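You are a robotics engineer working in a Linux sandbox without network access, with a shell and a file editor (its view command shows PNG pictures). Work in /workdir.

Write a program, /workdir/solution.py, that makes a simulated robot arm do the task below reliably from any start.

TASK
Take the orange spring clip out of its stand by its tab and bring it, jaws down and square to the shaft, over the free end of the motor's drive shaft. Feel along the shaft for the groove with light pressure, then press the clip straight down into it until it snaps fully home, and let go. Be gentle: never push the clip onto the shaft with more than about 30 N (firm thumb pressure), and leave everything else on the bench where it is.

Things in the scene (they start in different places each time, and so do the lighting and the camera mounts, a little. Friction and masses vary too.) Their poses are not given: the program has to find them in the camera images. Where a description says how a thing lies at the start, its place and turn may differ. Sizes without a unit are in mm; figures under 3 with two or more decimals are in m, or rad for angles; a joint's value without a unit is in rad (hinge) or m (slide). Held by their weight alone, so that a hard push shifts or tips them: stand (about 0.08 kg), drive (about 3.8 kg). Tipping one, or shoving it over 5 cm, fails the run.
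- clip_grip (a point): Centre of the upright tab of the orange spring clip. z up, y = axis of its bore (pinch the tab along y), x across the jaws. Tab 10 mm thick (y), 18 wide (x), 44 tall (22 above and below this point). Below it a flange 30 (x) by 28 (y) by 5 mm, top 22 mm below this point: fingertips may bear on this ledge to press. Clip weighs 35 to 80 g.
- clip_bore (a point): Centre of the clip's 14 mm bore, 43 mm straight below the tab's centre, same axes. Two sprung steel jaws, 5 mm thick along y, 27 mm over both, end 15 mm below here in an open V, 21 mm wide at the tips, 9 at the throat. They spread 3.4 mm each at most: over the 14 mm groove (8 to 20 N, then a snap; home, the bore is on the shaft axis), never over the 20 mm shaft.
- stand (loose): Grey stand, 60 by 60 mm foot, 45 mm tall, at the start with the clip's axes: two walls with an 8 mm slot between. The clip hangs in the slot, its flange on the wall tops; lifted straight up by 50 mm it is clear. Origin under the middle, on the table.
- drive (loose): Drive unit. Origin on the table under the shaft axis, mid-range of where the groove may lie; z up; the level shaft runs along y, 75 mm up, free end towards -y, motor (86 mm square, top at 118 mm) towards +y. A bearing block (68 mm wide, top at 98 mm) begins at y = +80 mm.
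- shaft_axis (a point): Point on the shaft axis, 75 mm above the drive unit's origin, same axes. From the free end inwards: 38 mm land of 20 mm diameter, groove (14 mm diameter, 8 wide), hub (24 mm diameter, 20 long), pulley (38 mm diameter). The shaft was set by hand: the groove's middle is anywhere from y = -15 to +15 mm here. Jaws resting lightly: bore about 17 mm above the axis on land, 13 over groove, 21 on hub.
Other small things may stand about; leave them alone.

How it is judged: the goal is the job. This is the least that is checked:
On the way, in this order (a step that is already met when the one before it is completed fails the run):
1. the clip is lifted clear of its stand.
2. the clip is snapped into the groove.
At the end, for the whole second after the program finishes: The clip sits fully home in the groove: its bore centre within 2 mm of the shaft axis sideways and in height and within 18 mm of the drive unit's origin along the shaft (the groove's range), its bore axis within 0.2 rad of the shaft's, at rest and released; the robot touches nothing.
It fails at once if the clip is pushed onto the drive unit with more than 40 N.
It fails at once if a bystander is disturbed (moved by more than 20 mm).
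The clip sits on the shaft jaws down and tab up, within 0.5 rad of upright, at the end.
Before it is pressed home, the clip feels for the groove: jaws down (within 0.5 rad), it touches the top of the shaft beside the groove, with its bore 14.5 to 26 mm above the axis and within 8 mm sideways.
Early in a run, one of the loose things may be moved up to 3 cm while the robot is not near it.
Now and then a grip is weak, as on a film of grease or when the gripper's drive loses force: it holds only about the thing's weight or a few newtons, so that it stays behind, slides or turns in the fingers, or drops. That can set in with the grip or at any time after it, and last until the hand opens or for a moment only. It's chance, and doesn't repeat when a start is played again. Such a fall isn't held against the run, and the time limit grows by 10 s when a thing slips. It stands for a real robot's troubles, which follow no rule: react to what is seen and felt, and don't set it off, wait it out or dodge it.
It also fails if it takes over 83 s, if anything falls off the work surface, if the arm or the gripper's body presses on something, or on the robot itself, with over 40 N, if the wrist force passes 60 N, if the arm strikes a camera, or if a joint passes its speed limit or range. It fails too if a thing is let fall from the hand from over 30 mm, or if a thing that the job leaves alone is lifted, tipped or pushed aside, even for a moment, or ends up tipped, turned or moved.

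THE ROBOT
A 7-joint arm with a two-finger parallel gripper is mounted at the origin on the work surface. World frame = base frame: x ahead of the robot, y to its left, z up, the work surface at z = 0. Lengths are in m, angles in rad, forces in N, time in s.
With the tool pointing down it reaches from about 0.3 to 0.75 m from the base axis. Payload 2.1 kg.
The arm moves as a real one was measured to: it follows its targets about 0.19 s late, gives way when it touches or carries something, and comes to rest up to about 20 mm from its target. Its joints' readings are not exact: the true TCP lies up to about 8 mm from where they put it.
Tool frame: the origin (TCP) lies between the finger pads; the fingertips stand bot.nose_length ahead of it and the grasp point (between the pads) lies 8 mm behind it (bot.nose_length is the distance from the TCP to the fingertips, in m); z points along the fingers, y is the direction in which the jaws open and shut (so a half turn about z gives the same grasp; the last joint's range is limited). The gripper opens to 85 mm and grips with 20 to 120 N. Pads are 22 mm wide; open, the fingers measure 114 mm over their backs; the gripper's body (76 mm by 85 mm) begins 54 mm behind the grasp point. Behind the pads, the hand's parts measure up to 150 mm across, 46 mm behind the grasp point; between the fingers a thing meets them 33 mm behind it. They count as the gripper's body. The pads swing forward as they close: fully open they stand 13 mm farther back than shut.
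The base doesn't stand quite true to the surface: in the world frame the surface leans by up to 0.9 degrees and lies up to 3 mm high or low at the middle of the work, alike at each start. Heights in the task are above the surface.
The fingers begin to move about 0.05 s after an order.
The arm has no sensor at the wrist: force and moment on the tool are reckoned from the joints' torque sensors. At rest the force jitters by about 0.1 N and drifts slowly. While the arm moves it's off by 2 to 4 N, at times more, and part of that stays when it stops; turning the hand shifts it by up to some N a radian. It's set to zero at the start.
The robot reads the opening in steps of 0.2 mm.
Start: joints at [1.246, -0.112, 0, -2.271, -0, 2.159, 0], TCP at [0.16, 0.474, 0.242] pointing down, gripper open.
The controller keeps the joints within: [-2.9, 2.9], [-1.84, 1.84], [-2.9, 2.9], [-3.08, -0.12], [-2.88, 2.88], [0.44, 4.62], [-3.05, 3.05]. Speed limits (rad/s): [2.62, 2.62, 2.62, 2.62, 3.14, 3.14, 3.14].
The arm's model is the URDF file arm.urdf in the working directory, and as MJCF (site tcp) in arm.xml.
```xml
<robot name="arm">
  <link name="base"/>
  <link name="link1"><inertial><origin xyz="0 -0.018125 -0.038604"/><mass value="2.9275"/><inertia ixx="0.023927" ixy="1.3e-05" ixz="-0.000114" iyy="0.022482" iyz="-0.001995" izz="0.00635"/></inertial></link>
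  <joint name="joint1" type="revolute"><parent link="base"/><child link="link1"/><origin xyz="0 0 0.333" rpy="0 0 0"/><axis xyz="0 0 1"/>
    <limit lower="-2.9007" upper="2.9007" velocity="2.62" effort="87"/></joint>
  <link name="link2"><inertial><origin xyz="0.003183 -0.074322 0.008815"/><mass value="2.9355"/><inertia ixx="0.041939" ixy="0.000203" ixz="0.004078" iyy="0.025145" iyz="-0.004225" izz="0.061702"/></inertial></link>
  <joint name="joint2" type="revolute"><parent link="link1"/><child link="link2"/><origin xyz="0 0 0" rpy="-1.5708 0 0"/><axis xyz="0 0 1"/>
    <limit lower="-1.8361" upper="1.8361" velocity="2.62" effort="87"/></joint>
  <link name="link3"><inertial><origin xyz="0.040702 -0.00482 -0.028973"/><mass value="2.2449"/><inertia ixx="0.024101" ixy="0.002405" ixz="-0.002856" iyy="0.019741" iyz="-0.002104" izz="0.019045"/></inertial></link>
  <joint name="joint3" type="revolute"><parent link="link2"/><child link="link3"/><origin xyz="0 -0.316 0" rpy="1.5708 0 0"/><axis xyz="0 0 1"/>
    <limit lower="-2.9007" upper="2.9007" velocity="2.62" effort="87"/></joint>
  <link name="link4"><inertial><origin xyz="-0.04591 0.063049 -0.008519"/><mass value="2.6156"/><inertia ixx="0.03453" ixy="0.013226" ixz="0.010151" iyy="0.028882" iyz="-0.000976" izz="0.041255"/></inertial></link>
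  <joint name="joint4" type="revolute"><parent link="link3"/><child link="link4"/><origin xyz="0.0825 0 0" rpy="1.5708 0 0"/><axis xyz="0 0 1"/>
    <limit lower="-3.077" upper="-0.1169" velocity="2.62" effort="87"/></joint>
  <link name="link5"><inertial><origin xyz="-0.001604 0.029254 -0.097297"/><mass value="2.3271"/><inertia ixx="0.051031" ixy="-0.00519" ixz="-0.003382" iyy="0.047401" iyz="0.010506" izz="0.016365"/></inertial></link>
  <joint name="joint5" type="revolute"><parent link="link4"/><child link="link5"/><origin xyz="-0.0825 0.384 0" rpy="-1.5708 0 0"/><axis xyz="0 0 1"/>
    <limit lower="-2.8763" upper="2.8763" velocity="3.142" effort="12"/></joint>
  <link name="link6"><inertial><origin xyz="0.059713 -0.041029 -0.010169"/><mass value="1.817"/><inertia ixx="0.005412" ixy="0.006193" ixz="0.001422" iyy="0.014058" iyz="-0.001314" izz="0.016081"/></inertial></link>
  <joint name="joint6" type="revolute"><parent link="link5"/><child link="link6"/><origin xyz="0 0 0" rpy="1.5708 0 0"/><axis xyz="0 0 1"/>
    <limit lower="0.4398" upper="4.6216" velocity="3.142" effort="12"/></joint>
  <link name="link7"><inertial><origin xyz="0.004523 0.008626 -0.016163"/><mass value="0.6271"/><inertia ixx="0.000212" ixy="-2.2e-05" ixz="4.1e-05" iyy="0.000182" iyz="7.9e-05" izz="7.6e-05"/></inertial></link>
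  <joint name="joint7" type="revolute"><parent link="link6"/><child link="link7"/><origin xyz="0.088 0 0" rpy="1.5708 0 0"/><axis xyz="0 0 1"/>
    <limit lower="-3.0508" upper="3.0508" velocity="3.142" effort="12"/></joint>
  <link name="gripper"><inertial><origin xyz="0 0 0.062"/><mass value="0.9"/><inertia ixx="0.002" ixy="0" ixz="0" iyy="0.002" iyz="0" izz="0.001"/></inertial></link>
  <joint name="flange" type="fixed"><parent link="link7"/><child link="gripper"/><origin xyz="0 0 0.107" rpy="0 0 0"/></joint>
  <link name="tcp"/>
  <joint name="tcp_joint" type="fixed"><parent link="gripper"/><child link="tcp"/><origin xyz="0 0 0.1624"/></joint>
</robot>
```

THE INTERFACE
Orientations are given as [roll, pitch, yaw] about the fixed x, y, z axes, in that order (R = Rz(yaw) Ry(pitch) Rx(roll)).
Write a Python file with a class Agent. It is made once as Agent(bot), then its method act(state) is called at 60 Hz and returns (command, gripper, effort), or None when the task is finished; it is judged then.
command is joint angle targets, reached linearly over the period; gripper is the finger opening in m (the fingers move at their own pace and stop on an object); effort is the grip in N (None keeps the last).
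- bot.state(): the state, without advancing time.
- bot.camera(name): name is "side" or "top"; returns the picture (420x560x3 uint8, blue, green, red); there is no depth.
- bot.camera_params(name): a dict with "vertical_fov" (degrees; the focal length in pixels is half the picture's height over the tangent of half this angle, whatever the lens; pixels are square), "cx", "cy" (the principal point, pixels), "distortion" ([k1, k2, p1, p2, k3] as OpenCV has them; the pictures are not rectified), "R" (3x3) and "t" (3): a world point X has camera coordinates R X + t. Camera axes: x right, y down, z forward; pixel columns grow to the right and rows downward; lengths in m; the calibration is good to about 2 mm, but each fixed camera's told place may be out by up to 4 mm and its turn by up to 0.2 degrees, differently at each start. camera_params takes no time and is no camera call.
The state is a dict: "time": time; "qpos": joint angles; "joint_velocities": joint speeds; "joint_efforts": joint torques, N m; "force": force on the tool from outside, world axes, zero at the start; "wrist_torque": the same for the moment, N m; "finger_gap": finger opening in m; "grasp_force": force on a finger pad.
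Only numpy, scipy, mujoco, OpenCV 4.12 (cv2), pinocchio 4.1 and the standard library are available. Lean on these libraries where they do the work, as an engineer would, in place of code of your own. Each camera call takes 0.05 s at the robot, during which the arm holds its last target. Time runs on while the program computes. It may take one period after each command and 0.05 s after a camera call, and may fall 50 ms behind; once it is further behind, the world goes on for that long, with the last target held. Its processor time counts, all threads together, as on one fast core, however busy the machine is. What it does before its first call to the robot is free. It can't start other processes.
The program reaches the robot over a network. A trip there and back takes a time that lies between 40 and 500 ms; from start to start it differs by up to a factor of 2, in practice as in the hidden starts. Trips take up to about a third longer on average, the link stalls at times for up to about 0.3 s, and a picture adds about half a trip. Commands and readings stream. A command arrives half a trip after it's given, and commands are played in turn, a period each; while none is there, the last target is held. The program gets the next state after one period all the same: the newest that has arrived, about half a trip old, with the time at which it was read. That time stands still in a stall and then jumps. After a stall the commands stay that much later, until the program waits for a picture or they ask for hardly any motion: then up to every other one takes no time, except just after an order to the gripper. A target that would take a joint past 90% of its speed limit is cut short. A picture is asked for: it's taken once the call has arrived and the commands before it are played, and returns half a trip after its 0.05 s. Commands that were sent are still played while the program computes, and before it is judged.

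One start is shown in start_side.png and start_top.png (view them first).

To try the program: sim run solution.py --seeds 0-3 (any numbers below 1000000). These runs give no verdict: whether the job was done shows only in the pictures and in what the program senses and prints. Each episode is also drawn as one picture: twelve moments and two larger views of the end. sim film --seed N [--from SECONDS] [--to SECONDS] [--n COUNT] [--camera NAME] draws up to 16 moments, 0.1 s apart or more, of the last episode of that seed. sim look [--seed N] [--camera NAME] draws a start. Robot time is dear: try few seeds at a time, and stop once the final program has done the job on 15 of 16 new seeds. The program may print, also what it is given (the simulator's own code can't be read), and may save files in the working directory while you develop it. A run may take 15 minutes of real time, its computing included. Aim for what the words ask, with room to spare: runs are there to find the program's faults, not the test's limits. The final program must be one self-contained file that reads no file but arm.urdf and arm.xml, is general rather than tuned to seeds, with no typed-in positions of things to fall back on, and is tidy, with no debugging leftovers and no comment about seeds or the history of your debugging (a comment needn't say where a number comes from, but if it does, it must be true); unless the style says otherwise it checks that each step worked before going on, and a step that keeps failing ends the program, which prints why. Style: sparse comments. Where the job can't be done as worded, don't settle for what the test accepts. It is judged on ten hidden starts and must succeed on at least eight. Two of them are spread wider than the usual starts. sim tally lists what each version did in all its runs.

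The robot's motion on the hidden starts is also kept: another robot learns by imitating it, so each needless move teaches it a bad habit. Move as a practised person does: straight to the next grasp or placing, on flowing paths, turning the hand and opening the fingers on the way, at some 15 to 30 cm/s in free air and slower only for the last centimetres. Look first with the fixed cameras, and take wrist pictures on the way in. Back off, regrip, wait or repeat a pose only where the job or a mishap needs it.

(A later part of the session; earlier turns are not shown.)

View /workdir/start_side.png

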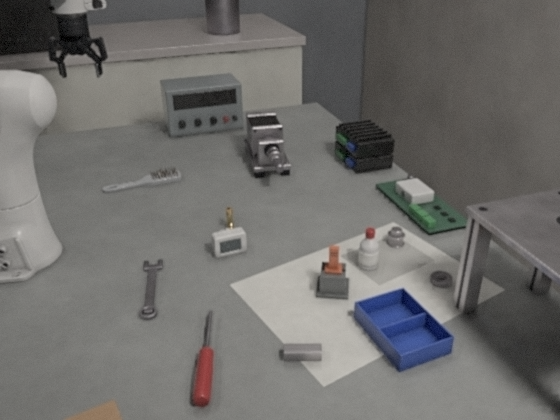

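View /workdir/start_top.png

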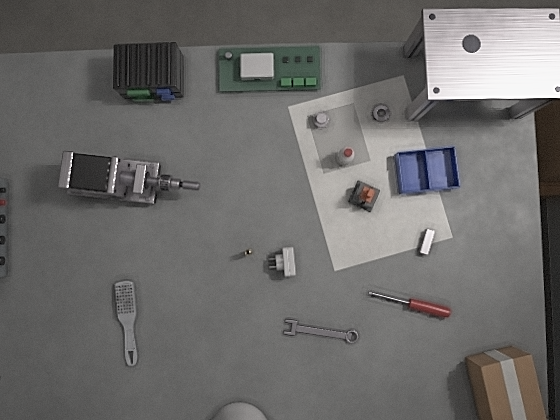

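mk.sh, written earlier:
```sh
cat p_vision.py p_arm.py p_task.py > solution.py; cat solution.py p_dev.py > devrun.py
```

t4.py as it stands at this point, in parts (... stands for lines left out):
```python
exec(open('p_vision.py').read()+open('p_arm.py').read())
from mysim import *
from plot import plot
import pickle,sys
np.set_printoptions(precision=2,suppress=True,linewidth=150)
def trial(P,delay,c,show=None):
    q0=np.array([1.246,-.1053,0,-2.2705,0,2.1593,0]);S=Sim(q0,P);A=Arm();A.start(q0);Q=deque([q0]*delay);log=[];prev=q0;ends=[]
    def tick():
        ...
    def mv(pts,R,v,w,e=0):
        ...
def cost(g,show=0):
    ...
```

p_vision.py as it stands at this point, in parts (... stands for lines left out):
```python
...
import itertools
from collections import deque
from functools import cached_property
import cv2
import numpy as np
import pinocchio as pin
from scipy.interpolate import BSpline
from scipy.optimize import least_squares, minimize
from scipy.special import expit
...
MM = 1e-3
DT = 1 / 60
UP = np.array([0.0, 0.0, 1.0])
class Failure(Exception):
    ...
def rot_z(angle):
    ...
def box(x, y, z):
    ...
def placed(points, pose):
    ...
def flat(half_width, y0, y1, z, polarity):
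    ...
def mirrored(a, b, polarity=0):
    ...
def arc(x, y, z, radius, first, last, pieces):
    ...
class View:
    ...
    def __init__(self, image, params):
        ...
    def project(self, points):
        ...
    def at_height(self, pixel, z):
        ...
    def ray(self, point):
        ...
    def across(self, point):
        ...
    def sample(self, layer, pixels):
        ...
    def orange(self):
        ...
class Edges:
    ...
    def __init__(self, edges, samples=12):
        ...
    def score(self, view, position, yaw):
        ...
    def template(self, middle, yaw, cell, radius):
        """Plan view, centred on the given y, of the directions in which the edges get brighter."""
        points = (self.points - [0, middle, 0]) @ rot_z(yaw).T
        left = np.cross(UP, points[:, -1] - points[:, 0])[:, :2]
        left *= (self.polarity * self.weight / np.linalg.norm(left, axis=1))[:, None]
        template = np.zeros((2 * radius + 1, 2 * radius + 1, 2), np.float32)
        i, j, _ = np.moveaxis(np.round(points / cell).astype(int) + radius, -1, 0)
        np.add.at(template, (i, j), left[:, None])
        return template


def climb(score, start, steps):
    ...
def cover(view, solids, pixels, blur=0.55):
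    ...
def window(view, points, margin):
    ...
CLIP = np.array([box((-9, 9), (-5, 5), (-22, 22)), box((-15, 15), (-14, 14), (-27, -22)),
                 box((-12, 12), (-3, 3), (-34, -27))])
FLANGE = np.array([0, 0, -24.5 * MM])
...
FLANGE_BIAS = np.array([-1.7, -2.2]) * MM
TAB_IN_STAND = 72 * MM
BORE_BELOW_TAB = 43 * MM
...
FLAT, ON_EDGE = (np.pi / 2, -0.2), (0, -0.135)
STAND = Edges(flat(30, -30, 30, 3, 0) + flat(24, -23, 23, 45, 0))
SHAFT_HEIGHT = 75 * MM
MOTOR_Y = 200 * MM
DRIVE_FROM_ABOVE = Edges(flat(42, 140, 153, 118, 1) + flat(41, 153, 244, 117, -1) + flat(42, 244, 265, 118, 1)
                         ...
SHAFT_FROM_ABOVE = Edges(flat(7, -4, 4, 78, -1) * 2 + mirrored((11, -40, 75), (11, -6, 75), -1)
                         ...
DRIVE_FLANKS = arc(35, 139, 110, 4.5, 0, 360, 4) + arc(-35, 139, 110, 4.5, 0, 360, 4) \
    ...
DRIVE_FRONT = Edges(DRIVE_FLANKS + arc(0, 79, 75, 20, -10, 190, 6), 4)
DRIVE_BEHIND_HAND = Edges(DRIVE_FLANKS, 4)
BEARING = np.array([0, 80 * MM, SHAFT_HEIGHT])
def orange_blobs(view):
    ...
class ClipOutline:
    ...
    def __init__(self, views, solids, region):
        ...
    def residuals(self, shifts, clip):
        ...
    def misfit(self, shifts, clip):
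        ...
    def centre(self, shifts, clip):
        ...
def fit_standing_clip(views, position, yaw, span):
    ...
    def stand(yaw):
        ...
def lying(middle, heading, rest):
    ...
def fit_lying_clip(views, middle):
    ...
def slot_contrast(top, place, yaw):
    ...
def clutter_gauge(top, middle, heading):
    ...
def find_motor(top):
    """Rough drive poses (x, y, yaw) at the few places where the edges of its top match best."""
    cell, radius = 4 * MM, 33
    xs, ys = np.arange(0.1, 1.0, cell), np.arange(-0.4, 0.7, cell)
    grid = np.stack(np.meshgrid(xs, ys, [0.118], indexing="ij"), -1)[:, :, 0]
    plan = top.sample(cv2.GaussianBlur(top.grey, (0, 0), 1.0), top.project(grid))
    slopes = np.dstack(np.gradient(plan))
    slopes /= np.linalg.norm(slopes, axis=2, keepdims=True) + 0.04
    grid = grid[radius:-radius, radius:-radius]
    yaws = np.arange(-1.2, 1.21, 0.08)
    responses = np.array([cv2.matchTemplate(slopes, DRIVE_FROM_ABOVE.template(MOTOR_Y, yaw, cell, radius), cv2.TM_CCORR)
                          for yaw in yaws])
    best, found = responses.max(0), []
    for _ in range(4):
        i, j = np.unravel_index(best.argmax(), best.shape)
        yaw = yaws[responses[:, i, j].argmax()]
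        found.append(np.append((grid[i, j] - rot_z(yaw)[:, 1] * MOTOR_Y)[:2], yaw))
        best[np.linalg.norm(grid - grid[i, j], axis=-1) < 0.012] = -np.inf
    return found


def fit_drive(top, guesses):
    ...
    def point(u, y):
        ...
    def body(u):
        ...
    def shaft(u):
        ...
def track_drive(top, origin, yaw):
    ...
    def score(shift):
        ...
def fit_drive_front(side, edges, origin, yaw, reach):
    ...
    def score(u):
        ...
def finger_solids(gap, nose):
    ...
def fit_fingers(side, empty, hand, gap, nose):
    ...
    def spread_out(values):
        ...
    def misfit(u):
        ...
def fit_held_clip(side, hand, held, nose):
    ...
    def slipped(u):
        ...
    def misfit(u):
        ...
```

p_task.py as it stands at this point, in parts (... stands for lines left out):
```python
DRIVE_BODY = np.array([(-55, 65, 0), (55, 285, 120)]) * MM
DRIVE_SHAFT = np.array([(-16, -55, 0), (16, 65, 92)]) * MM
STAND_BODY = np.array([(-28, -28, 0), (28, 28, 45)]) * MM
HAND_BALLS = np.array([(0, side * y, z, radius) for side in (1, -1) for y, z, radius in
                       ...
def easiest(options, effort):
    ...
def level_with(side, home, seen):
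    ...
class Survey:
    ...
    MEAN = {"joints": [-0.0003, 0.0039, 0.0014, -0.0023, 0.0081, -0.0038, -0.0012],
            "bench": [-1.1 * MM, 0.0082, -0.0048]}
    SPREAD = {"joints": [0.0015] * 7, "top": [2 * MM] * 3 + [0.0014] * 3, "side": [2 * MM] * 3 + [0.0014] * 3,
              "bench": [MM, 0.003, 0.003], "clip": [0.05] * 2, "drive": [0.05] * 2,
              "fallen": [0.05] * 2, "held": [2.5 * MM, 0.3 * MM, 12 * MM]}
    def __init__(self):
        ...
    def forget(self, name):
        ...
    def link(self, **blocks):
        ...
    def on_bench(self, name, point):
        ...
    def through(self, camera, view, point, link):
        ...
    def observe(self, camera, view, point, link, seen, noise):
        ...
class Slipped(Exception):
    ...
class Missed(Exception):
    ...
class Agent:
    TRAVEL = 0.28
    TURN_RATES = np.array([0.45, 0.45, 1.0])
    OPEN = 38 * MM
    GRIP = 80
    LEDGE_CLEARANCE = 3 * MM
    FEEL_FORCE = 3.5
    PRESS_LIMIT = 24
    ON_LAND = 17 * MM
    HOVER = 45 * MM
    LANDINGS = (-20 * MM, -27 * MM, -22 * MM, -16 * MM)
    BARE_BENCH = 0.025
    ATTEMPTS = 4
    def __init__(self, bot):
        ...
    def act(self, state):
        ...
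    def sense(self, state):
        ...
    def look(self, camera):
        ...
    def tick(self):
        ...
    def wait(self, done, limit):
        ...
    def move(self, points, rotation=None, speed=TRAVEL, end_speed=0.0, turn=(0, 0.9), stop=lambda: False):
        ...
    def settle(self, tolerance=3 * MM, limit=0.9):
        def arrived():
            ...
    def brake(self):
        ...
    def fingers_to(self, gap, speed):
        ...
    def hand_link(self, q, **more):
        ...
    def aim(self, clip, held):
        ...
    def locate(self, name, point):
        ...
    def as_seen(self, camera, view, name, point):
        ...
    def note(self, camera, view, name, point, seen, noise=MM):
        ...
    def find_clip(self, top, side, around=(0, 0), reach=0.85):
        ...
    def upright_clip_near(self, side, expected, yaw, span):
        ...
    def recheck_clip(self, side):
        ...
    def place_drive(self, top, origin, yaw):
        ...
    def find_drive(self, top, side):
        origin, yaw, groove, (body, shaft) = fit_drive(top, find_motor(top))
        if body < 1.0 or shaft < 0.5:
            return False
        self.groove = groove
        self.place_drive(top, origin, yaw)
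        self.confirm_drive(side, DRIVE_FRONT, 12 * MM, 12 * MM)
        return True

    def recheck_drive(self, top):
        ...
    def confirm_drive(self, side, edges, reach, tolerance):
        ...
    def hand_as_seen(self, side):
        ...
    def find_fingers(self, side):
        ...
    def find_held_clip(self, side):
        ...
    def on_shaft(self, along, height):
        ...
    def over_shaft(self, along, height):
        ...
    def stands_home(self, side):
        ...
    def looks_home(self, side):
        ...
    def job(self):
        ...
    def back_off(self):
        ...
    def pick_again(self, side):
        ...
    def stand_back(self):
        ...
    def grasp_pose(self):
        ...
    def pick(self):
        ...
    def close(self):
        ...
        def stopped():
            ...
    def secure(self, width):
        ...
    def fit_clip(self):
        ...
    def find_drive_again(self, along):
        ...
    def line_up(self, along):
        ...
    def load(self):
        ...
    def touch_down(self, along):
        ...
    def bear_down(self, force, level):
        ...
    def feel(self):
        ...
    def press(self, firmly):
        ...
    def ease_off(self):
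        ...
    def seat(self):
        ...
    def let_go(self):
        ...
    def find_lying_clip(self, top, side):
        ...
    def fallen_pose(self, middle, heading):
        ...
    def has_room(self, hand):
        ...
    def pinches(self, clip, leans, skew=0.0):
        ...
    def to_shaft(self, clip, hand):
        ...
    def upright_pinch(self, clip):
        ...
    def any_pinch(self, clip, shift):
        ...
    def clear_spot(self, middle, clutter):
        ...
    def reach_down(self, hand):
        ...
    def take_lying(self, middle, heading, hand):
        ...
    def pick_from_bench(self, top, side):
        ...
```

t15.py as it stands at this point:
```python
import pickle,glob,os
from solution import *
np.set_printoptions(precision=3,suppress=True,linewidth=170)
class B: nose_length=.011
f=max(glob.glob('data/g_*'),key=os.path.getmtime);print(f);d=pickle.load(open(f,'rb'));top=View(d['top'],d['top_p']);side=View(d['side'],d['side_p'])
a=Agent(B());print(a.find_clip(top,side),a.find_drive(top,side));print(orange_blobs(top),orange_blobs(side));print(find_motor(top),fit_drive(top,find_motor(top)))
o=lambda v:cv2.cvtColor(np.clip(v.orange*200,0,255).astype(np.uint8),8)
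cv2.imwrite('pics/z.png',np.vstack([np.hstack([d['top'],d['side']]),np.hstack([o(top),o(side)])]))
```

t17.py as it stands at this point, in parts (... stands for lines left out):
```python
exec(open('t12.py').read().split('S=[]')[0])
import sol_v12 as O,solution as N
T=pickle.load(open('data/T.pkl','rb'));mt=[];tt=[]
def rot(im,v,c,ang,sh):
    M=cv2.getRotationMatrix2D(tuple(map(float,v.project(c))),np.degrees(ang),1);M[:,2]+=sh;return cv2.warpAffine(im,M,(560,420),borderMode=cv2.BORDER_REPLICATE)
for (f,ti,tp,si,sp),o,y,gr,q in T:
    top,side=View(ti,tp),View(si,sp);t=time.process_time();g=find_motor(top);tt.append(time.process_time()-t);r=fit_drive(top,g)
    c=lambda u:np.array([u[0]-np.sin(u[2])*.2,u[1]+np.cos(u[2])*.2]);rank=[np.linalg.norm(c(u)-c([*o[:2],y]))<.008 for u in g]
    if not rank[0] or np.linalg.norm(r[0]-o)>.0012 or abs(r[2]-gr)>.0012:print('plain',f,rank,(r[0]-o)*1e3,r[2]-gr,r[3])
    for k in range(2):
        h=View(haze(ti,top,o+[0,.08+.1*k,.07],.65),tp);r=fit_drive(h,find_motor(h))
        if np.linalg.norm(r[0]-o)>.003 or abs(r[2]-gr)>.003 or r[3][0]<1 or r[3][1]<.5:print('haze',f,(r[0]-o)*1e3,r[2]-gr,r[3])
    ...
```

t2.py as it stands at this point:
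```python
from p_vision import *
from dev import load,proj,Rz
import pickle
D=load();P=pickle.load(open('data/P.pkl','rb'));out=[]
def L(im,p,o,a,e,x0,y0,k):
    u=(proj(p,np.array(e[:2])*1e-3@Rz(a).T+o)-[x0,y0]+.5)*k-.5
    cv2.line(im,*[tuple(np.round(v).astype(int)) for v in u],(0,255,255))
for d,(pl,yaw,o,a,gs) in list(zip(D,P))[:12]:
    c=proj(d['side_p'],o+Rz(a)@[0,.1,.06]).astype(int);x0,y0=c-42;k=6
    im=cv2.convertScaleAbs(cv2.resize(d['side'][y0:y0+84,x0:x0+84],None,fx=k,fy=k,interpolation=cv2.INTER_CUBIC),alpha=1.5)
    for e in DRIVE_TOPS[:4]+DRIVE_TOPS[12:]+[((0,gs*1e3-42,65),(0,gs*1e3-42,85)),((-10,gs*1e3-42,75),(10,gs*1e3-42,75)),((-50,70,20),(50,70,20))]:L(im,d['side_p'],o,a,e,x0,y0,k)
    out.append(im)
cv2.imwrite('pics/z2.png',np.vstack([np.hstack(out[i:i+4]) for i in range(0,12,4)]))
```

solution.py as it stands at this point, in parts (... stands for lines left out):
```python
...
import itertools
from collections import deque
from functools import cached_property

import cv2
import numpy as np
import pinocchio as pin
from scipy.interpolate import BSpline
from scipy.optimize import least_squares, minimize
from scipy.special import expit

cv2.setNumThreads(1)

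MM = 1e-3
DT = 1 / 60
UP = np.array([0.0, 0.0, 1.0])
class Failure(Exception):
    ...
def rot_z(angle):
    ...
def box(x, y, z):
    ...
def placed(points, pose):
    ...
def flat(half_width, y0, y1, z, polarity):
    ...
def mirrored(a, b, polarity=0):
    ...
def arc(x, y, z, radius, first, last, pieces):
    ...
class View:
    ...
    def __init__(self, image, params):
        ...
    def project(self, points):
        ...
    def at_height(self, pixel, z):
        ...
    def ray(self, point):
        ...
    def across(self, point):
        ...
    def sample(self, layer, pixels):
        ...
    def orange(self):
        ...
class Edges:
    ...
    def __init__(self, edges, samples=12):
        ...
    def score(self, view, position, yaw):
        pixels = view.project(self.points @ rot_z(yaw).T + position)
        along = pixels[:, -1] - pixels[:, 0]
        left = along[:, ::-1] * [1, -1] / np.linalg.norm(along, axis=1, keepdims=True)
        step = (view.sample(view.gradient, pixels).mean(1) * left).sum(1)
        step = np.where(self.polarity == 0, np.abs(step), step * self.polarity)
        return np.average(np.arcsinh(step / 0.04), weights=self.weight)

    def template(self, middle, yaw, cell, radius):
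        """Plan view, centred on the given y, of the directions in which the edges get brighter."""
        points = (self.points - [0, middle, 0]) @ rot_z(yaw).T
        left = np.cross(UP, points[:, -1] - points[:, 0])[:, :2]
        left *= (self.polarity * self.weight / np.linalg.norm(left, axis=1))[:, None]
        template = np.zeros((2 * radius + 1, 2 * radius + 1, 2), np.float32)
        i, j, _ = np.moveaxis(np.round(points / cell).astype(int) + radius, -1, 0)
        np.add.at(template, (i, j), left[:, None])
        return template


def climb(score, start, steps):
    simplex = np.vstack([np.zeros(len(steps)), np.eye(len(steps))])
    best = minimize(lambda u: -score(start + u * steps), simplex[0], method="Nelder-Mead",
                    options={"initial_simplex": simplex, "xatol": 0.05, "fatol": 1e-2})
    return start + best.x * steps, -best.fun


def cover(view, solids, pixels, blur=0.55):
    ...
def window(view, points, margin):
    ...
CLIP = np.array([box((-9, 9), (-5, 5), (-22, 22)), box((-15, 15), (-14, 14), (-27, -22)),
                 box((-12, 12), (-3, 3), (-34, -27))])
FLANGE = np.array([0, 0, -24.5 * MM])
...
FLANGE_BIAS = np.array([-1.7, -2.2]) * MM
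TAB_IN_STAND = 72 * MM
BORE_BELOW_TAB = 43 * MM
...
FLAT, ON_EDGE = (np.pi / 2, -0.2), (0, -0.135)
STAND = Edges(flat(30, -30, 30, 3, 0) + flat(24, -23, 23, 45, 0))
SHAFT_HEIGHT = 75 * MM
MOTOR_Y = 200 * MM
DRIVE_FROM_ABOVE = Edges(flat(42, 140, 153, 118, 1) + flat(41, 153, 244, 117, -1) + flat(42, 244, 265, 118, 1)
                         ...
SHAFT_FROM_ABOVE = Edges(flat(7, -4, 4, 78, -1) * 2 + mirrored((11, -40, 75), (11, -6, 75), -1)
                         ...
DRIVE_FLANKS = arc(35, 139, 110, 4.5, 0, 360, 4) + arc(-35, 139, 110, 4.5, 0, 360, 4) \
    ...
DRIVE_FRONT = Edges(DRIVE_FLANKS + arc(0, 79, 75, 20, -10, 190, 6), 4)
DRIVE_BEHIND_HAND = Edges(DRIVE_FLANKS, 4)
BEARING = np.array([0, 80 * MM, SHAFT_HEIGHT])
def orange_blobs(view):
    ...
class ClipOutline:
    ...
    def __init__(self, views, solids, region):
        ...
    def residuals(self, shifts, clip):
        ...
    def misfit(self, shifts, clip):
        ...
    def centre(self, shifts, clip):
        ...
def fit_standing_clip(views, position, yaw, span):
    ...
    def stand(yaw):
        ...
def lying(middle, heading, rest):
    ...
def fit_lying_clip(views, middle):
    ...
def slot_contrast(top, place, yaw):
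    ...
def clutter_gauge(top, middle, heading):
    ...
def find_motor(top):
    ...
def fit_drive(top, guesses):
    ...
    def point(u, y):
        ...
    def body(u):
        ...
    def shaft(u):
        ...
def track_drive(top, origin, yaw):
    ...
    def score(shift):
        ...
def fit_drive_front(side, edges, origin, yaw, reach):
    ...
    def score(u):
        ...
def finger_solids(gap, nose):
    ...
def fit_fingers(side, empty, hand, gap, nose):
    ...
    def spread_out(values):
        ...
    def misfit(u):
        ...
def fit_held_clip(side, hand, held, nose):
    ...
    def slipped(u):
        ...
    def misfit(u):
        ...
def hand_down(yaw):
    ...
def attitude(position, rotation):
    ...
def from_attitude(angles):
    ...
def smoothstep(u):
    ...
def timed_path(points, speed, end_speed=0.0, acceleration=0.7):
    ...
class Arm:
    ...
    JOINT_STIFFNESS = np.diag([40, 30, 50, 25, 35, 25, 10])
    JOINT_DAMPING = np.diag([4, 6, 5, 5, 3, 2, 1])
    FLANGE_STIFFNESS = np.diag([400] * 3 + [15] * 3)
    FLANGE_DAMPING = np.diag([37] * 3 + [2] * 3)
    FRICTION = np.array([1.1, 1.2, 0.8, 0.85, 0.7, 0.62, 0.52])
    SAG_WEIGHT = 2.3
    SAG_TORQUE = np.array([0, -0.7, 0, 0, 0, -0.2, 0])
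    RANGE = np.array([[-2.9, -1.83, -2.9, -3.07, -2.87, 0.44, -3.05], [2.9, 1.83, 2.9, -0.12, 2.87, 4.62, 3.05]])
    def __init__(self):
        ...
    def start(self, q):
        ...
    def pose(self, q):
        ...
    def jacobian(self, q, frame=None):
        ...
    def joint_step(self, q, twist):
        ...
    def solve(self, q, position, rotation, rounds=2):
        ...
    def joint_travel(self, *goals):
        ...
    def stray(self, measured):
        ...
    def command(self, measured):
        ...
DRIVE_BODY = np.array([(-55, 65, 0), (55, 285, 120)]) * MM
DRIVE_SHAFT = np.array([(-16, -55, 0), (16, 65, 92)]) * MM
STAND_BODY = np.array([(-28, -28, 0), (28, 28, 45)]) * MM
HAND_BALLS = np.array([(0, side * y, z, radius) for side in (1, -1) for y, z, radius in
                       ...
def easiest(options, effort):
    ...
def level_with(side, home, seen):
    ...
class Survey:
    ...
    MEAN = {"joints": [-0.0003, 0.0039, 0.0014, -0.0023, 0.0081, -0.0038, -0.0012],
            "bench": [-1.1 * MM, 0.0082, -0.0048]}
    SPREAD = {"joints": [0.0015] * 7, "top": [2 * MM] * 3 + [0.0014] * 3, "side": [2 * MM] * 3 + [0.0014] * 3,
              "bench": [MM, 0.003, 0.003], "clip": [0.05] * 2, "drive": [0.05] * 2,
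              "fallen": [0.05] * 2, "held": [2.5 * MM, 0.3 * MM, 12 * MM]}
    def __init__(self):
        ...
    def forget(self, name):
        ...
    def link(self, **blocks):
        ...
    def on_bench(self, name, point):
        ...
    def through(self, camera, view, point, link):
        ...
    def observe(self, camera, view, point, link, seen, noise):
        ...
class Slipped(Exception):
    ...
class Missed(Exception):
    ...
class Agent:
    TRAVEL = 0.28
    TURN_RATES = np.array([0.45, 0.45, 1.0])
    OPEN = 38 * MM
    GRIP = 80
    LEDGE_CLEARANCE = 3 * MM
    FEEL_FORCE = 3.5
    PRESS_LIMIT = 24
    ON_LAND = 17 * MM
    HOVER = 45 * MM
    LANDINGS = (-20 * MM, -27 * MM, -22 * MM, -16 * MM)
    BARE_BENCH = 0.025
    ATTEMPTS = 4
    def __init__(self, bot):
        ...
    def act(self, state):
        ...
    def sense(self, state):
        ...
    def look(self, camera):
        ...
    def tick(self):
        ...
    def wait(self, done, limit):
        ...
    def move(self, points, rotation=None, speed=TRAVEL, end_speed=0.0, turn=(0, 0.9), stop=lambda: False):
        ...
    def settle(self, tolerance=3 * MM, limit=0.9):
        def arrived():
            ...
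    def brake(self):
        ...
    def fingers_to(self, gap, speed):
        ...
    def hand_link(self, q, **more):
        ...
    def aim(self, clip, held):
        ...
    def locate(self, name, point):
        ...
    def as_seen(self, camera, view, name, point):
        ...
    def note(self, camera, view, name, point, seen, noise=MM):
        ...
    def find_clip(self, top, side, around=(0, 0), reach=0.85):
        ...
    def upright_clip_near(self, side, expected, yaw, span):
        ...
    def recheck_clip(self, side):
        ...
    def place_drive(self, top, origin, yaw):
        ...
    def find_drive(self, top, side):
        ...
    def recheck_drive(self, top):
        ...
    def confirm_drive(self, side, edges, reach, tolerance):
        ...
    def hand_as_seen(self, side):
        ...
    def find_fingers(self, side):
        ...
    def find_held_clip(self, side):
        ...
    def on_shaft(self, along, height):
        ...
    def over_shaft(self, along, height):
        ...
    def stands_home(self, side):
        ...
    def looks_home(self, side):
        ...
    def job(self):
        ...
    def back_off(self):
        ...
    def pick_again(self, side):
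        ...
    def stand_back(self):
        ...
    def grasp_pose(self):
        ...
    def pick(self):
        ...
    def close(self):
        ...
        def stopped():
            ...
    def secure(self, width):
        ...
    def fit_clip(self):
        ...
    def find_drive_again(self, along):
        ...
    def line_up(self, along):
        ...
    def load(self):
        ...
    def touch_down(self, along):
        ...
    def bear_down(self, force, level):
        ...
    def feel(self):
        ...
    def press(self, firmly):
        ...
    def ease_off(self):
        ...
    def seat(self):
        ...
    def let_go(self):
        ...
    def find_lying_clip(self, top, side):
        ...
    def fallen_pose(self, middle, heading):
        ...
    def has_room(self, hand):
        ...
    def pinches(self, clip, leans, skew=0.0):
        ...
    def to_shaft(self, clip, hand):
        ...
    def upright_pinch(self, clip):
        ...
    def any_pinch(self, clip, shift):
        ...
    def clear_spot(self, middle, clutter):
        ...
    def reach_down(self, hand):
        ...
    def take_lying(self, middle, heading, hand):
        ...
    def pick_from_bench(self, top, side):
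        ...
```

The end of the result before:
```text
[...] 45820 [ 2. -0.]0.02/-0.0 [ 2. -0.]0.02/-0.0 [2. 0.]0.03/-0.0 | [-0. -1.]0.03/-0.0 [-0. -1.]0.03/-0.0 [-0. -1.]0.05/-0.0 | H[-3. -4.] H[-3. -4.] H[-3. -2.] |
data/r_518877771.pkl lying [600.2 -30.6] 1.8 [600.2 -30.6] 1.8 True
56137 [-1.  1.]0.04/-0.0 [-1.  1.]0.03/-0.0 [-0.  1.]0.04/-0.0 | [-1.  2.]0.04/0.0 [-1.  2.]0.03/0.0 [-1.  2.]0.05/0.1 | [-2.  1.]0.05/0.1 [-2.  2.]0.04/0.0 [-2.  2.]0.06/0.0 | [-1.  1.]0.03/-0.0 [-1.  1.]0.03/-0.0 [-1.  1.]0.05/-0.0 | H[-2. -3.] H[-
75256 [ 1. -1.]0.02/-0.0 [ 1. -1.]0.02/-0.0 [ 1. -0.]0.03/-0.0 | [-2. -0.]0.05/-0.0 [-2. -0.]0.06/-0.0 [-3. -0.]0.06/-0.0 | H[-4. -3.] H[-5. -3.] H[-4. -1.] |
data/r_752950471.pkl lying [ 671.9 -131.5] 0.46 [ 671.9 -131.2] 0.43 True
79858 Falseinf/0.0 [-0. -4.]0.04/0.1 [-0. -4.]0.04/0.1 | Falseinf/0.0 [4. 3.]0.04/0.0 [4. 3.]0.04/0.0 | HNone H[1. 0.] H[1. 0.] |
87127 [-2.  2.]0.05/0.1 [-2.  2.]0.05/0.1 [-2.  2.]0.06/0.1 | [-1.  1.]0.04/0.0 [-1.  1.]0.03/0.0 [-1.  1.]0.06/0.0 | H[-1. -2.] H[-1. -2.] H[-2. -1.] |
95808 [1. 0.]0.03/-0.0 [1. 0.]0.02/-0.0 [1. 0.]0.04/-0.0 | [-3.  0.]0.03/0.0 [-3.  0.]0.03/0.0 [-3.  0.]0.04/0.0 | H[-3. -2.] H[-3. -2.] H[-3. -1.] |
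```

```bash
cd /workdir && python - <<'E'
s=open('p_vision.py').read()
def rep(a,b):
    global s
    assert s.count(a)==1,(s.count(a),a)
    s=s.replace(a,b)
a=s.index("    cell, radius = 4 * MM, 33");b=s.index("    best, found = responses.max")
s=s[:a]+'''    cell = 4 * MM
    xs, ys = np.arange(0.15, 0.95, cell), np.arange(-0.35, 0.65, cell)
    grid = np.stack(np.meshgrid(xs, ys, [0.118], indexing="ij"), -1)[:, :, 0]
    slopes = np.array(np.gradient(top.sample(cv2.GaussianBlur(top.grey, (0, 0), 1.0), top.project(grid))))
    slopes /= np.hypot(*slopes) + 0.04
    yaws = np.arange(-1.2, 1.21, 0.08)
    templates = (DRIVE_FROM_ABOVE.template(MOTOR_Y, yaw, cell, 33) for yaw in yaws)
    responses = np.array([sum(cv2.filter2D(slope, -1, part) for slope, part in zip(slopes, template))
                          for template in templates])
'''+s[b:]
rep("        return template\n","        return cv2.split(template)\n")
open('p_vision.py','w').write(s)
s=open('p_task.py').read()
rep("if body < 1.0 or shaft < 0.5:","if body < 1.2 or shaft < 0.3:")
open('p_task.py','w').write(s)
E
sh mk.sh; sed -i 's/r\[3\]\[0\]<1 or r\[3\]\[1\]<.5/r[3][0]<1.2 or r[3][1]<.3/' t17.py; python t17.py; cat > t18.py <<'E'
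exec(open('t17.py').read().split('for (f,ti')[0]);out=[]
for (f,ti,tp,si,sp),o,y,gr,q in T:
    if '898174075928' in f or '959987303150' in f:
        top,side=View(ti,tp),View(si,sp);a,b=Agent(B()),O.Agent(B());a.find_clip(top,side),b.find_clip(O.View(ti,tp),O.View(si,sp));print(a.clip_point*1e3,b.clip_point*1e3,a.clip_yaw,b.clip_yaw,a.recheck_clip(side),fit_standing_clip([top,side],a.clip_point,a.clip_yaw,0)[2],fit_standing_clip([side],a.clip_point,a.clip_yaw,0)[2])
        row=[]
        for v in(top,side,View(haze(ti,top,a.clip_point,.62),tp),View(haze(si,side,a.clip_point,.62),sp)):
            x,y=v.project(a.clip_point).astype(int)
            for im in(v.image,cv2.cvtColor(np.clip(v.orange*200,0,255).astype(np.uint8),8)):row.append(cv2.resize(im[y-25:y+35,x-30:x+30],None,fx=4,fy=4,interpolation=cv2.INTER_CUBIC))
        out.append(np.hstack(row))
cv2.imwrite('pics/z.png',np.vstack(out))
E
python t18.py
```

View /workdir/pics/z.png

```text
hazeclip data/g_1799221959987303150.pkl False False
hazeclip data/old/g_1799218839335392099.pkl True (np.float64(-0.01999999999999935), np.float64(0.06000000000000072))
haze data/old/g_1799218889035597588.pkl [0.03 0.05 0.  ] -0.0001781846188035445 (np.float64(1.095081010338827), np.float64(1.2420745041567725))
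clip data/old/g_1799218898174075928.pkl (True, True)
haze data/r_518877771.pkl [-0.03 -0.04  0.  ] -4.901260425683833e-05 (np.float64(1.1650690102435808), np.float64(1.5988527056295883))
hazeclip data/r_798585447.pkl True (np.float64(0.30000000000000093), np.float64(0.400000000000001))
0.5877798344838725
[ 561.8  -343.61   72.  ] [ 561.75 -343.54   72.  ] -0.1799999999999995 -0.1799999999999995 True 0.045828661894923406 0.048447628329711376
[ 405.84 -265.     72.  ] [ 406.54 -265.3    72.  ] -0.2999999999999996 -0.2799999999999996 True 0.06727183896298469 0.03770181363976824
```

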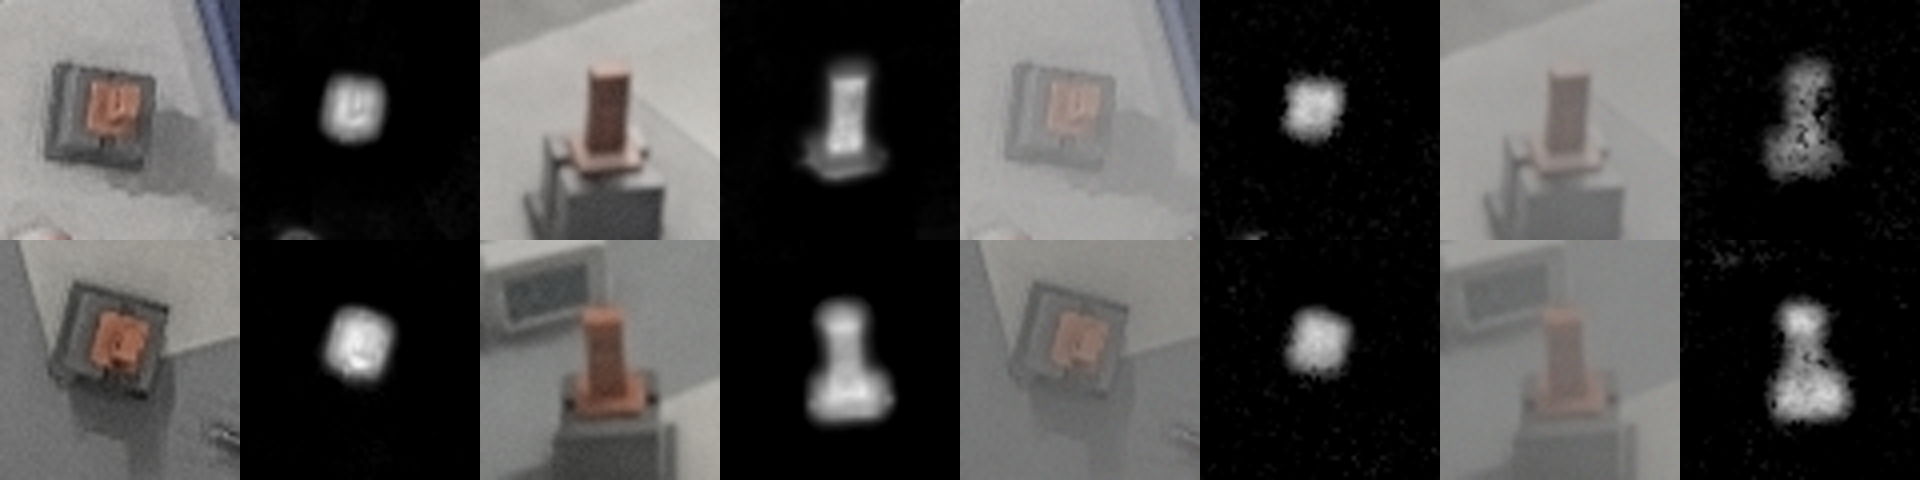

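```bash
cd /workdir && sed -i 's/if body < 1.2 or shaft < 0.3:/if body < 1.0 or shaft < 0.3:/' p_task.py && sh mk.sh && cat > t19.py <<'E'
import pickle,cProfile,pstats,time
from solution import *
T=pickle.load(open('data/T.pkl','rb'));class_=type('B',(),{'nose_length':.011})
def go():
    for (f,ti,tp,si,sp),*_ in T[:5]:
        top,side=View(ti,tp),View(si,sp);a=Agent(class_());a.find_clip(top,side);a.find_drive(top,side)
cProfile.run('go()','/tmp/p');pstats.Stats('/tmp/p').sort_stats('cumtime').print_stats(16)
E
python t19.py | tail -22 | cut -c1-130
```

```text
   Ordered by: cumulative time
   List reduced from 349 to 16 due to restriction <16>

   ncalls  tottime  percall  cumtime  percall filename:lineno(function)
        1    0.000    0.000    6.547    6.547 {built-in method builtins.exec}
        1    0.005    0.005    6.547    6.547 <string>:1(<module>)
        1    0.001    0.001    6.542    6.542 /workdir/t19.py:4(go)
        5    0.001    0.000    4.653    0.931 /workdir/solution.py:796(find_drive)
        5    0.020    0.004    3.863    0.773 /workdir/solution.py:278(find_motor)
     1937    0.043    0.000    3.378    0.002 {built-in method builtins.sum}
      465    0.008    0.000    2.741    0.006 /workdir/solution.py:287(<genexpr>)
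      310    2.733    0.009    2.733    0.009 {filter2D}
        5    0.001    0.000    1.817    0.363 /workdir/solution.py:749(find_clip)
       11    0.002    0.000    1.600    0.145 /workdir/solution.py:225(fit_standing_clip)
     7154    0.267    0.000    1.217    0.000 /workdir/solution.py:116(score)
      340    0.008    0.000    1.210    0.004 {built-in method builtins.max}
       22    0.000    0.000    0.967    0.044 /workdir/solution.py:221(centre)
    17010    0.936    0.000    0.936    0.000 {built-in method numpy.array}
```

```bash
cd /workdir && python - <<'E'
s=open('p_vision.py').read()
def rep(a,b):
    global s
    assert s.count(a)==1,(s.count(a),a)
    s=s.replace(a,b)
a=s.index("    cell = 4 * MM\n");b=s.index("    best, found = responses.max")
s=s[:a]+'''    cell, radius = 4 * MM, 33
    xs, ys = np.arange(0.1, 1.0, cell), np.arange(-0.4, 0.7, cell)
    grid = np.stack(np.meshgrid(xs, ys, [0.118], indexing="ij"), -1)[:, :, 0]
    along_x, along_y = np.gradient(top.sample(cv2.GaussianBlur(top.grey, (0, 0), 1.0), top.project(grid)))
    slopes = (along_x + 1j * along_y) / (np.hypot(along_x, along_y) + 0.04)
    yaws = np.arange(-1.2, 1.21, 0.08)
    templates = np.array([DRIVE_FROM_ABOVE.template(MOTOR_Y, yaw, cell, radius) for yaw in yaws])
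    responses = fftconvolve(slopes[None], templates[:, ::-1, ::-1].conj(), "valid", axes=(1, 2)).real
    grid = grid[radius:-radius, radius:-radius]
'''+s[b:]
a=s.index("    def template(");b=s.index("def climb(")
s=s[:a]+'''    def template(self, middle, yaw, cell, radius):
        """Plan view, centred on the given y, of the directions (x + iy) in which the edges get brighter."""
        points = (self.points - [0, middle, 0]) @ rot_z(yaw).T
        left = (points[:, -1] - points[:, 0]) @ [1j, -1, 0]
        template = np.zeros((2 * radius + 1, 2 * radius + 1), np.complex64)
        i, j, _ = np.moveaxis(np.round(points / cell).astype(int) + radius, -1, 0)
        np.add.at(template, (i, j), (self.polarity * self.weight * left / abs(left))[:, None])
        return template


'''+s[b:]
rep("from scipy.special import","from scipy.signal import fftconvolve\nfrom scipy.special import")
open('p_vision.py','w').write(s)
E
sh mk.sh; sed -i 's/r\[3\]\[0\]<1.2/r[3][0]<1/' t17.py; python t17.py; awk 'length>120' solution.py
```

```text
hazeclip data/g_1799221959987303150.pkl False False
hazeclip data/old/g_1799218839335392099.pkl True (np.float64(-0.01999999999999935), np.float64(0.06000000000000072))
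clip data/old/g_1799218898174075928.pkl (True, True)
hazeclip data/r_798585447.pkl True (np.float64(0.30000000000000093), np.float64(0.400000000000001))
2.207070067602146
```

```bash
cd /workdir && uptime; python - <<'E'
s=open('p_vision.py').read()
a=s.index("    cell, radius = 4 * MM, 33\n");b=s.index("    best, found = responses.max")
s=s[:a]+'''    cell, radius = 4.5 * MM, 29
    xs, ys = 0.12 + cell * np.arange(192), -0.42 + cell * np.arange(256)
    grid = np.stack(np.meshgrid(xs, ys, [0.118], indexing="ij"), -1)[:, :, 0]
    along_x, along_y = np.gradient(top.sample(cv2.GaussianBlur(top.grey, (0, 0), 1.0), top.project(grid)))
    slopes = fft2((along_x + 1j * along_y) / (np.hypot(along_x, along_y) + 0.04))
    yaws = np.arange(-1.2, 1.21, 0.08)
    templates = (fft2(DRIVE_FROM_ABOVE.template(MOTOR_Y, yaw, cell, radius), slopes.shape) for yaw in yaws)
    responses = np.array([ifft2(slopes * template.conj()).real[:-2 * radius, :-2 * radius].copy()
                          for template in templates])
    grid = grid[radius:-radius, radius:-radius]
'''+s[b:]
s=s.replace("from scipy.signal import fftconvolve\n","").replace("from scipy.interpolate import","from scipy.fft import fft2, ifft2\nfrom scipy.interpolate import")
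open('p_vision.py','w').write(s)
E
sh mk.sh; python t19.py | tail -20 | cut -c1-130;python t17.py; awk 'length>120' solution.py
```

```text
 08:34:11 up  2:32,  0 users,  load average: 0.92, 1.04, 1.30

   ncalls  tottime  percall  cumtime  percall filename:lineno(function)
        1    0.000    0.000    2.552    2.552 {built-in method builtins.exec}
        1    0.001    0.001    2.552    2.552 <string>:1(<module>)
        1    0.001    0.001    2.551    2.551 /workdir/t19.py:4(go)
        5    0.001    0.000    1.545    0.309 /workdir/solution.py:750(find_clip)
       11    0.002    0.000    1.297    0.118 /workdir/solution.py:225(fit_standing_clip)
     7294    0.229    0.000    1.041    0.000 /workdir/solution.py:117(score)
      340    0.003    0.000    1.021    0.003 {built-in method builtins.max}
        5    0.000    0.000    0.937    0.187 /workdir/solution.py:797(find_drive)
       22    0.000    0.000    0.778    0.035 /workdir/solution.py:221(centre)
      796    0.055    0.000    0.629    0.001 /workdir/solution.py:209(residuals)


hazeclip data/g_1799221959987303150.pkl False False
hazeclip data/old/g_1799218839335392099.pkl True (np.float64(-0.01999999999999935), np.float64(0.06000000000000072))
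clip data/old/g_1799218898174075928.pkl (True, True)
hazeclip data/r_798585447.pkl True (np.float64(0.30000000000000093), np.float64(0.400000000000001))
0.04582995130107514
```

```bash
cd /workdir && sim run solution.py --seeds 218 | grep -v drawn; sim run solution.py --seeds 400-405 | grep -v drawn
```

```text
seed 218: ran (16.55 s, 0.33 s of it while the program computed)
  peaks (forces smoothed over 0.04 s; joint_speed as a share of its limit): {'wrist_N': 7.3, 'joint_speed': 0.27}
  printed:
    The clip is home.
1 run
seed 400: ran (16.63 s, 1.11 s of it while the program computed)
  peaks (forces smoothed over 0.04 s; joint_speed as a share of its limit): {'wrist_N': 13.02, 'joint_speed': 0.42}
  printed:
    The clip is home.
seed 401: ran (17.34 s, 1.23 s of it while the program computed)
  peaks (forces smoothed over 0.04 s; joint_speed as a share of its limit): {'wrist_N': 7.11, 'joint_speed': 0.27}
  printed:
    The clip is home.
seed 402: ran (15.75 s, 1.41 s of it while the program computed)
  peaks (forces smoothed over 0.04 s; joint_speed as a share of its limit): {'wrist_N': 8.72, 'joint_speed': 0.26}
  printed:
    The clip is home.
seed 403: ran (16.97 s, 1.61 s of it while the program computed)
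  peaks (forces smoothed over 0.04 s; joint_speed as a share of its limit): {'wrist_N': 8.09, 'joint_speed': 0.26}
  printed:
    The clip is home.
seed 404: ran (15.92 s, 0.49 s of it while the program computed)
  peaks (forces smoothed over 0.04 s; joint_speed as a share of its limit): {'wrist_N': 7.33, 'joint_speed': 0.26}
  printed:
    The clip is home.
seed 405: ran (16.44 s, 0.35 s of it while the program computed)
  peaks (forces smoothed over 0.04 s; joint_speed as a share of its limit): {'wrist_N': 9.3, 'joint_speed': 0.28}
  printed:
    The clip is home.
6 run
```

```bash
cd /workdir && sim run solution.py --seeds 406-410 | grep -v drawn
```

```text
seed 406: ran (16.23 s, 1.02 s of it while the program computed)
  peaks (forces smoothed over 0.04 s; joint_speed as a share of its limit): {'wrist_N': 7.22, 'joint_speed': 0.28}
  printed:
    The clip is home.
seed 407: ran (17.61 s, 1.08 s of it while the program computed)
  peaks (forces smoothed over 0.04 s; joint_speed as a share of its limit): {'wrist_N': 7.6, 'joint_speed': 0.28}
  printed:
    The clip is home.
seed 408: ran (15.94 s, 1.0 s of it while the program computed)
  peaks (forces smoothed over 0.04 s; joint_speed as a share of its limit): {'wrist_N': 10.45, 'joint_speed': 0.57}
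  printed:
    The clip is home.
seed 409: ran (25.46 s, 1.2 s of it while the program computed)
  peaks (forces smoothed over 0.04 s; joint_speed as a share of its limit): {'wrist_N': 15.23, 'joint_speed': 0.35}
  printed:
    Trying again: the clip has run off the shaft
    The clip is home.
seed 410: ran (15.98 s, 0.54 s of it while the program computed)
  peaks (forces smoothed over 0.04 s; joint_speed as a share of its limit): {'wrist_N': 9.19, 'joint_speed': 0.28}
  printed:
    The clip is home.
5 run
```

```bash
cd /workdir && sim film --seed 409 --from 8 --to 23 --n 16; sim run solution.py --seeds 411-415 | grep -v drawn
```

```text
picture: /workdir/pics/part_1_409.png
seed 411: ran (17.01 s, 0.75 s of it while the program computed)
  peaks (forces smoothed over 0.04 s; joint_speed as a share of its limit): {'wrist_N': 8.79, 'joint_speed': 0.28}
  printed:
    The clip is home.
seed 412: ran (17.22 s, 1.14 s of it while the program computed)
  peaks (forces smoothed over 0.04 s; joint_speed as a share of its limit): {'wrist_N': 8.09, 'joint_speed': 0.43}
  printed:
    The clip is home.
seed 413: ran (19.75 s, 1.16 s of it while the program computed)
  peaks (forces smoothed over 0.04 s; joint_speed as a share of its limit): {'wrist_N': 10.0, 'joint_speed': 0.27}
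  printed:
    Trying again: the clip slid out of the fingers
    The clip is home.
seed 414: ran (17.42 s, 1.0 s of it while the program computed)
  peaks (forces smoothed over 0.04 s; joint_speed as a share of its limit): {'wrist_N': 13.32, 'joint_speed': 0.27}
  printed:
    The clip is home.
seed 415: ran (16.22 s, 0.29 s of it while the program computed)
  peaks (forces smoothed over 0.04 s; joint_speed as a share of its limit): {'wrist_N': 9.18, 'joint_speed': 0.41}
  printed:
    The clip is home.
5 run
```

View /workdir/pics/part_1_409.png

```bash
cd /workdir && sim tally | tail -8; python - <<'E'
import cv2,glob,os,numpy as np
from solution import View
out=[]
for s in range(400,416):
    f=max(glob.glob('pics/film_*_%d.png'%s),key=os.path.getmtime);im=cv2.imread(f)[675:,600:]
    v=View(im,dict(R=np.eye(3),t=np.zeros(3),vertical_fov=50,cx=0,cy=0,distortion=[0]*5));o=cv2.blur(v.orange,(7,15));o[:110]=0;o[270:]=0;o[:,:150]=0;o[:,430:]=0
    y,x=np.unravel_index(o.argmax(),o.shape);c=cv2.convertScaleAbs(cv2.resize(im[y-45:y+35,x-45:x+35],None,fx=4,fy=4,interpolation=cv2.INTER_CUBIC),alpha=1.3);cv2.putText(c,str(s),(4,18),0,.6,(0,255,255));out.append(c)
cv2.imwrite('pics/z2.png',np.vstack([np.hstack(out[i:i+4]) for i in range(0,16,4)]))
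E
```

View /workdir/pics/z2.png

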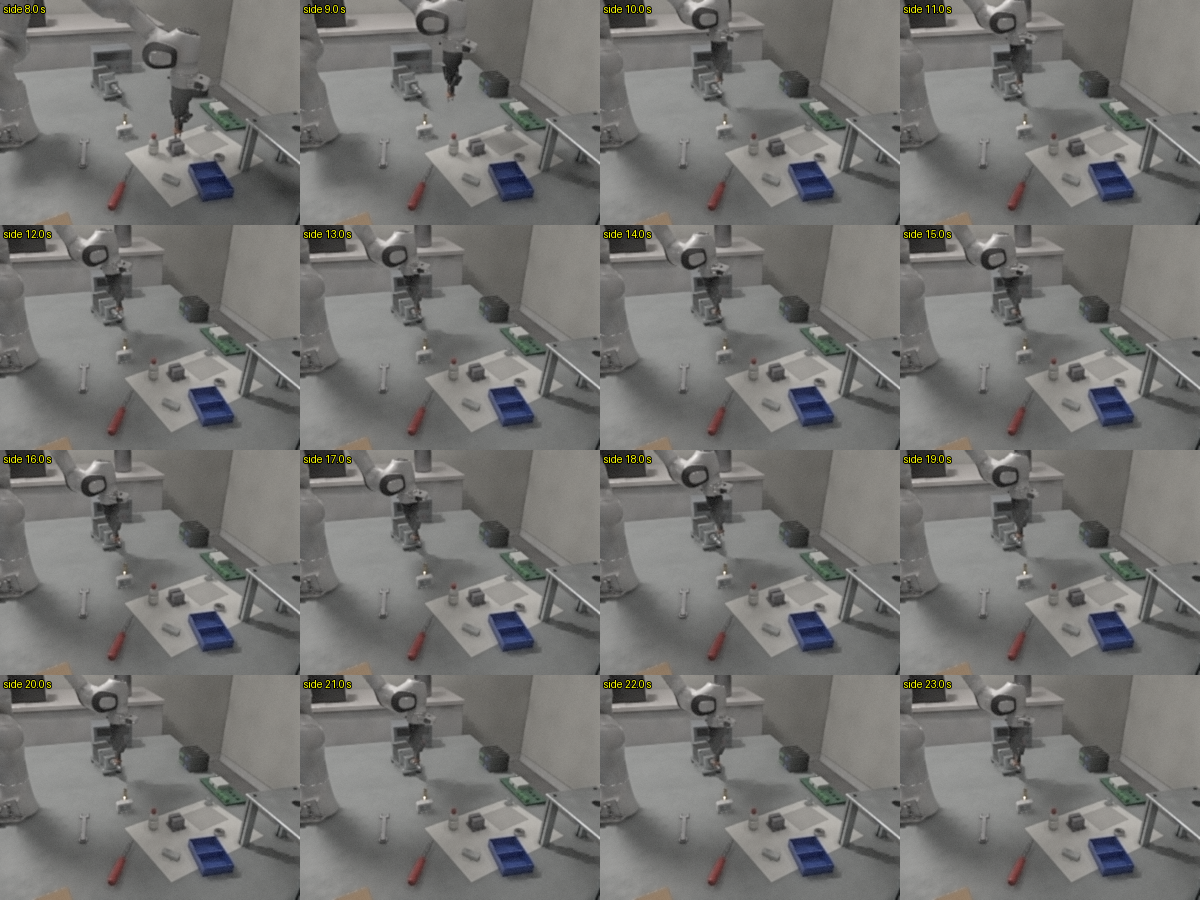

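```text
version 7, droprun.py: 3 runs, on seeds 21-23; peak wrist force 10 N, highest fall 105 mm, largest shift of a thing to be left alone 0 mm
version 8, injrun.py: 1 runs, on seeds 24; peak wrist force 8 N, highest fall 0 mm, largest shift of a thing to be left alone 0 mm
version 9, droprun.py: 2 runs, on seeds 25-26; peak wrist force 3 N, highest fall 109 mm, largest shift of a thing to be left alone 0 mm
version 10, droprun.py: 2 runs, on seeds 25-26; peak wrist force 10 N, highest fall 104 mm, largest shift of a thing to be left alone 0 mm
version 11, solution.py: 16 runs, on seeds 200-215; peak wrist force 12 N, highest fall 0 mm, largest shift of a thing to be left alone 0 mm
version 12, devrun.py: 2 runs, on seeds 212,215; peak wrist force 8 N, highest fall 0 mm, largest shift of a thing to be left alone 0 mm
version 13, solution.py: 8 runs, on seeds 212,215-221; peak wrist force 10 N, highest fall 0 mm, largest shift of a thing to be left alone 0 mm
version 14, solution.py as it stands: 17 runs, on seeds 218,400-415; peak wrist force 15 N, highest fall 0 mm, largest shift of a thing to be left alone 0 mm
```

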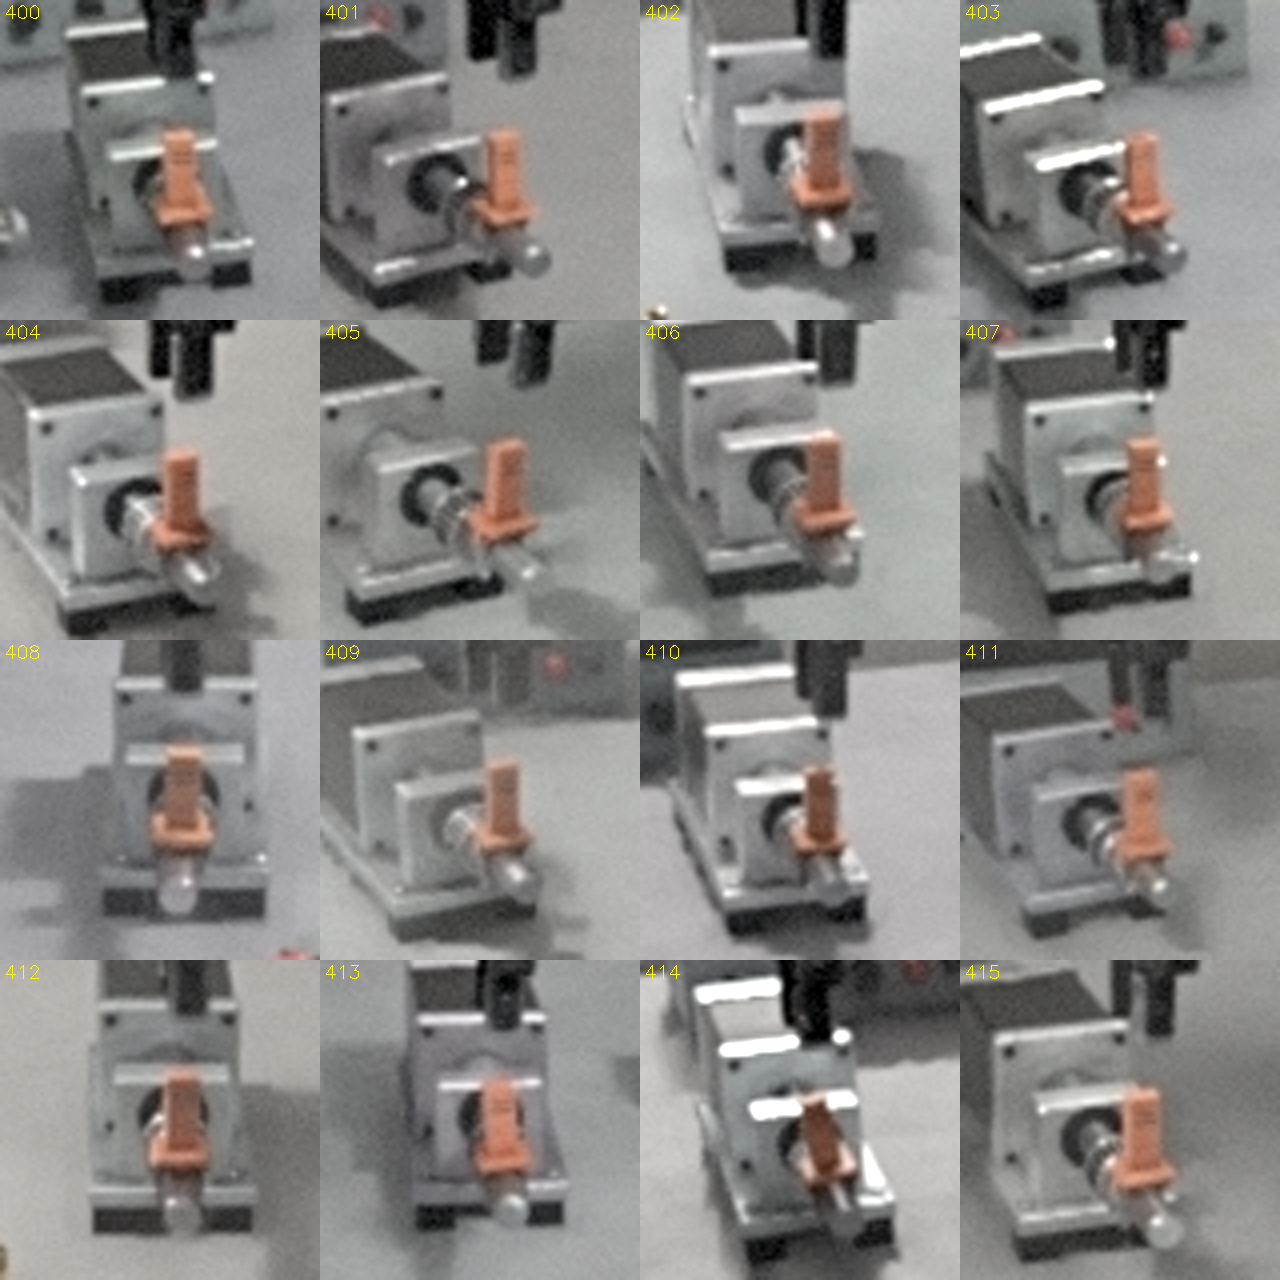

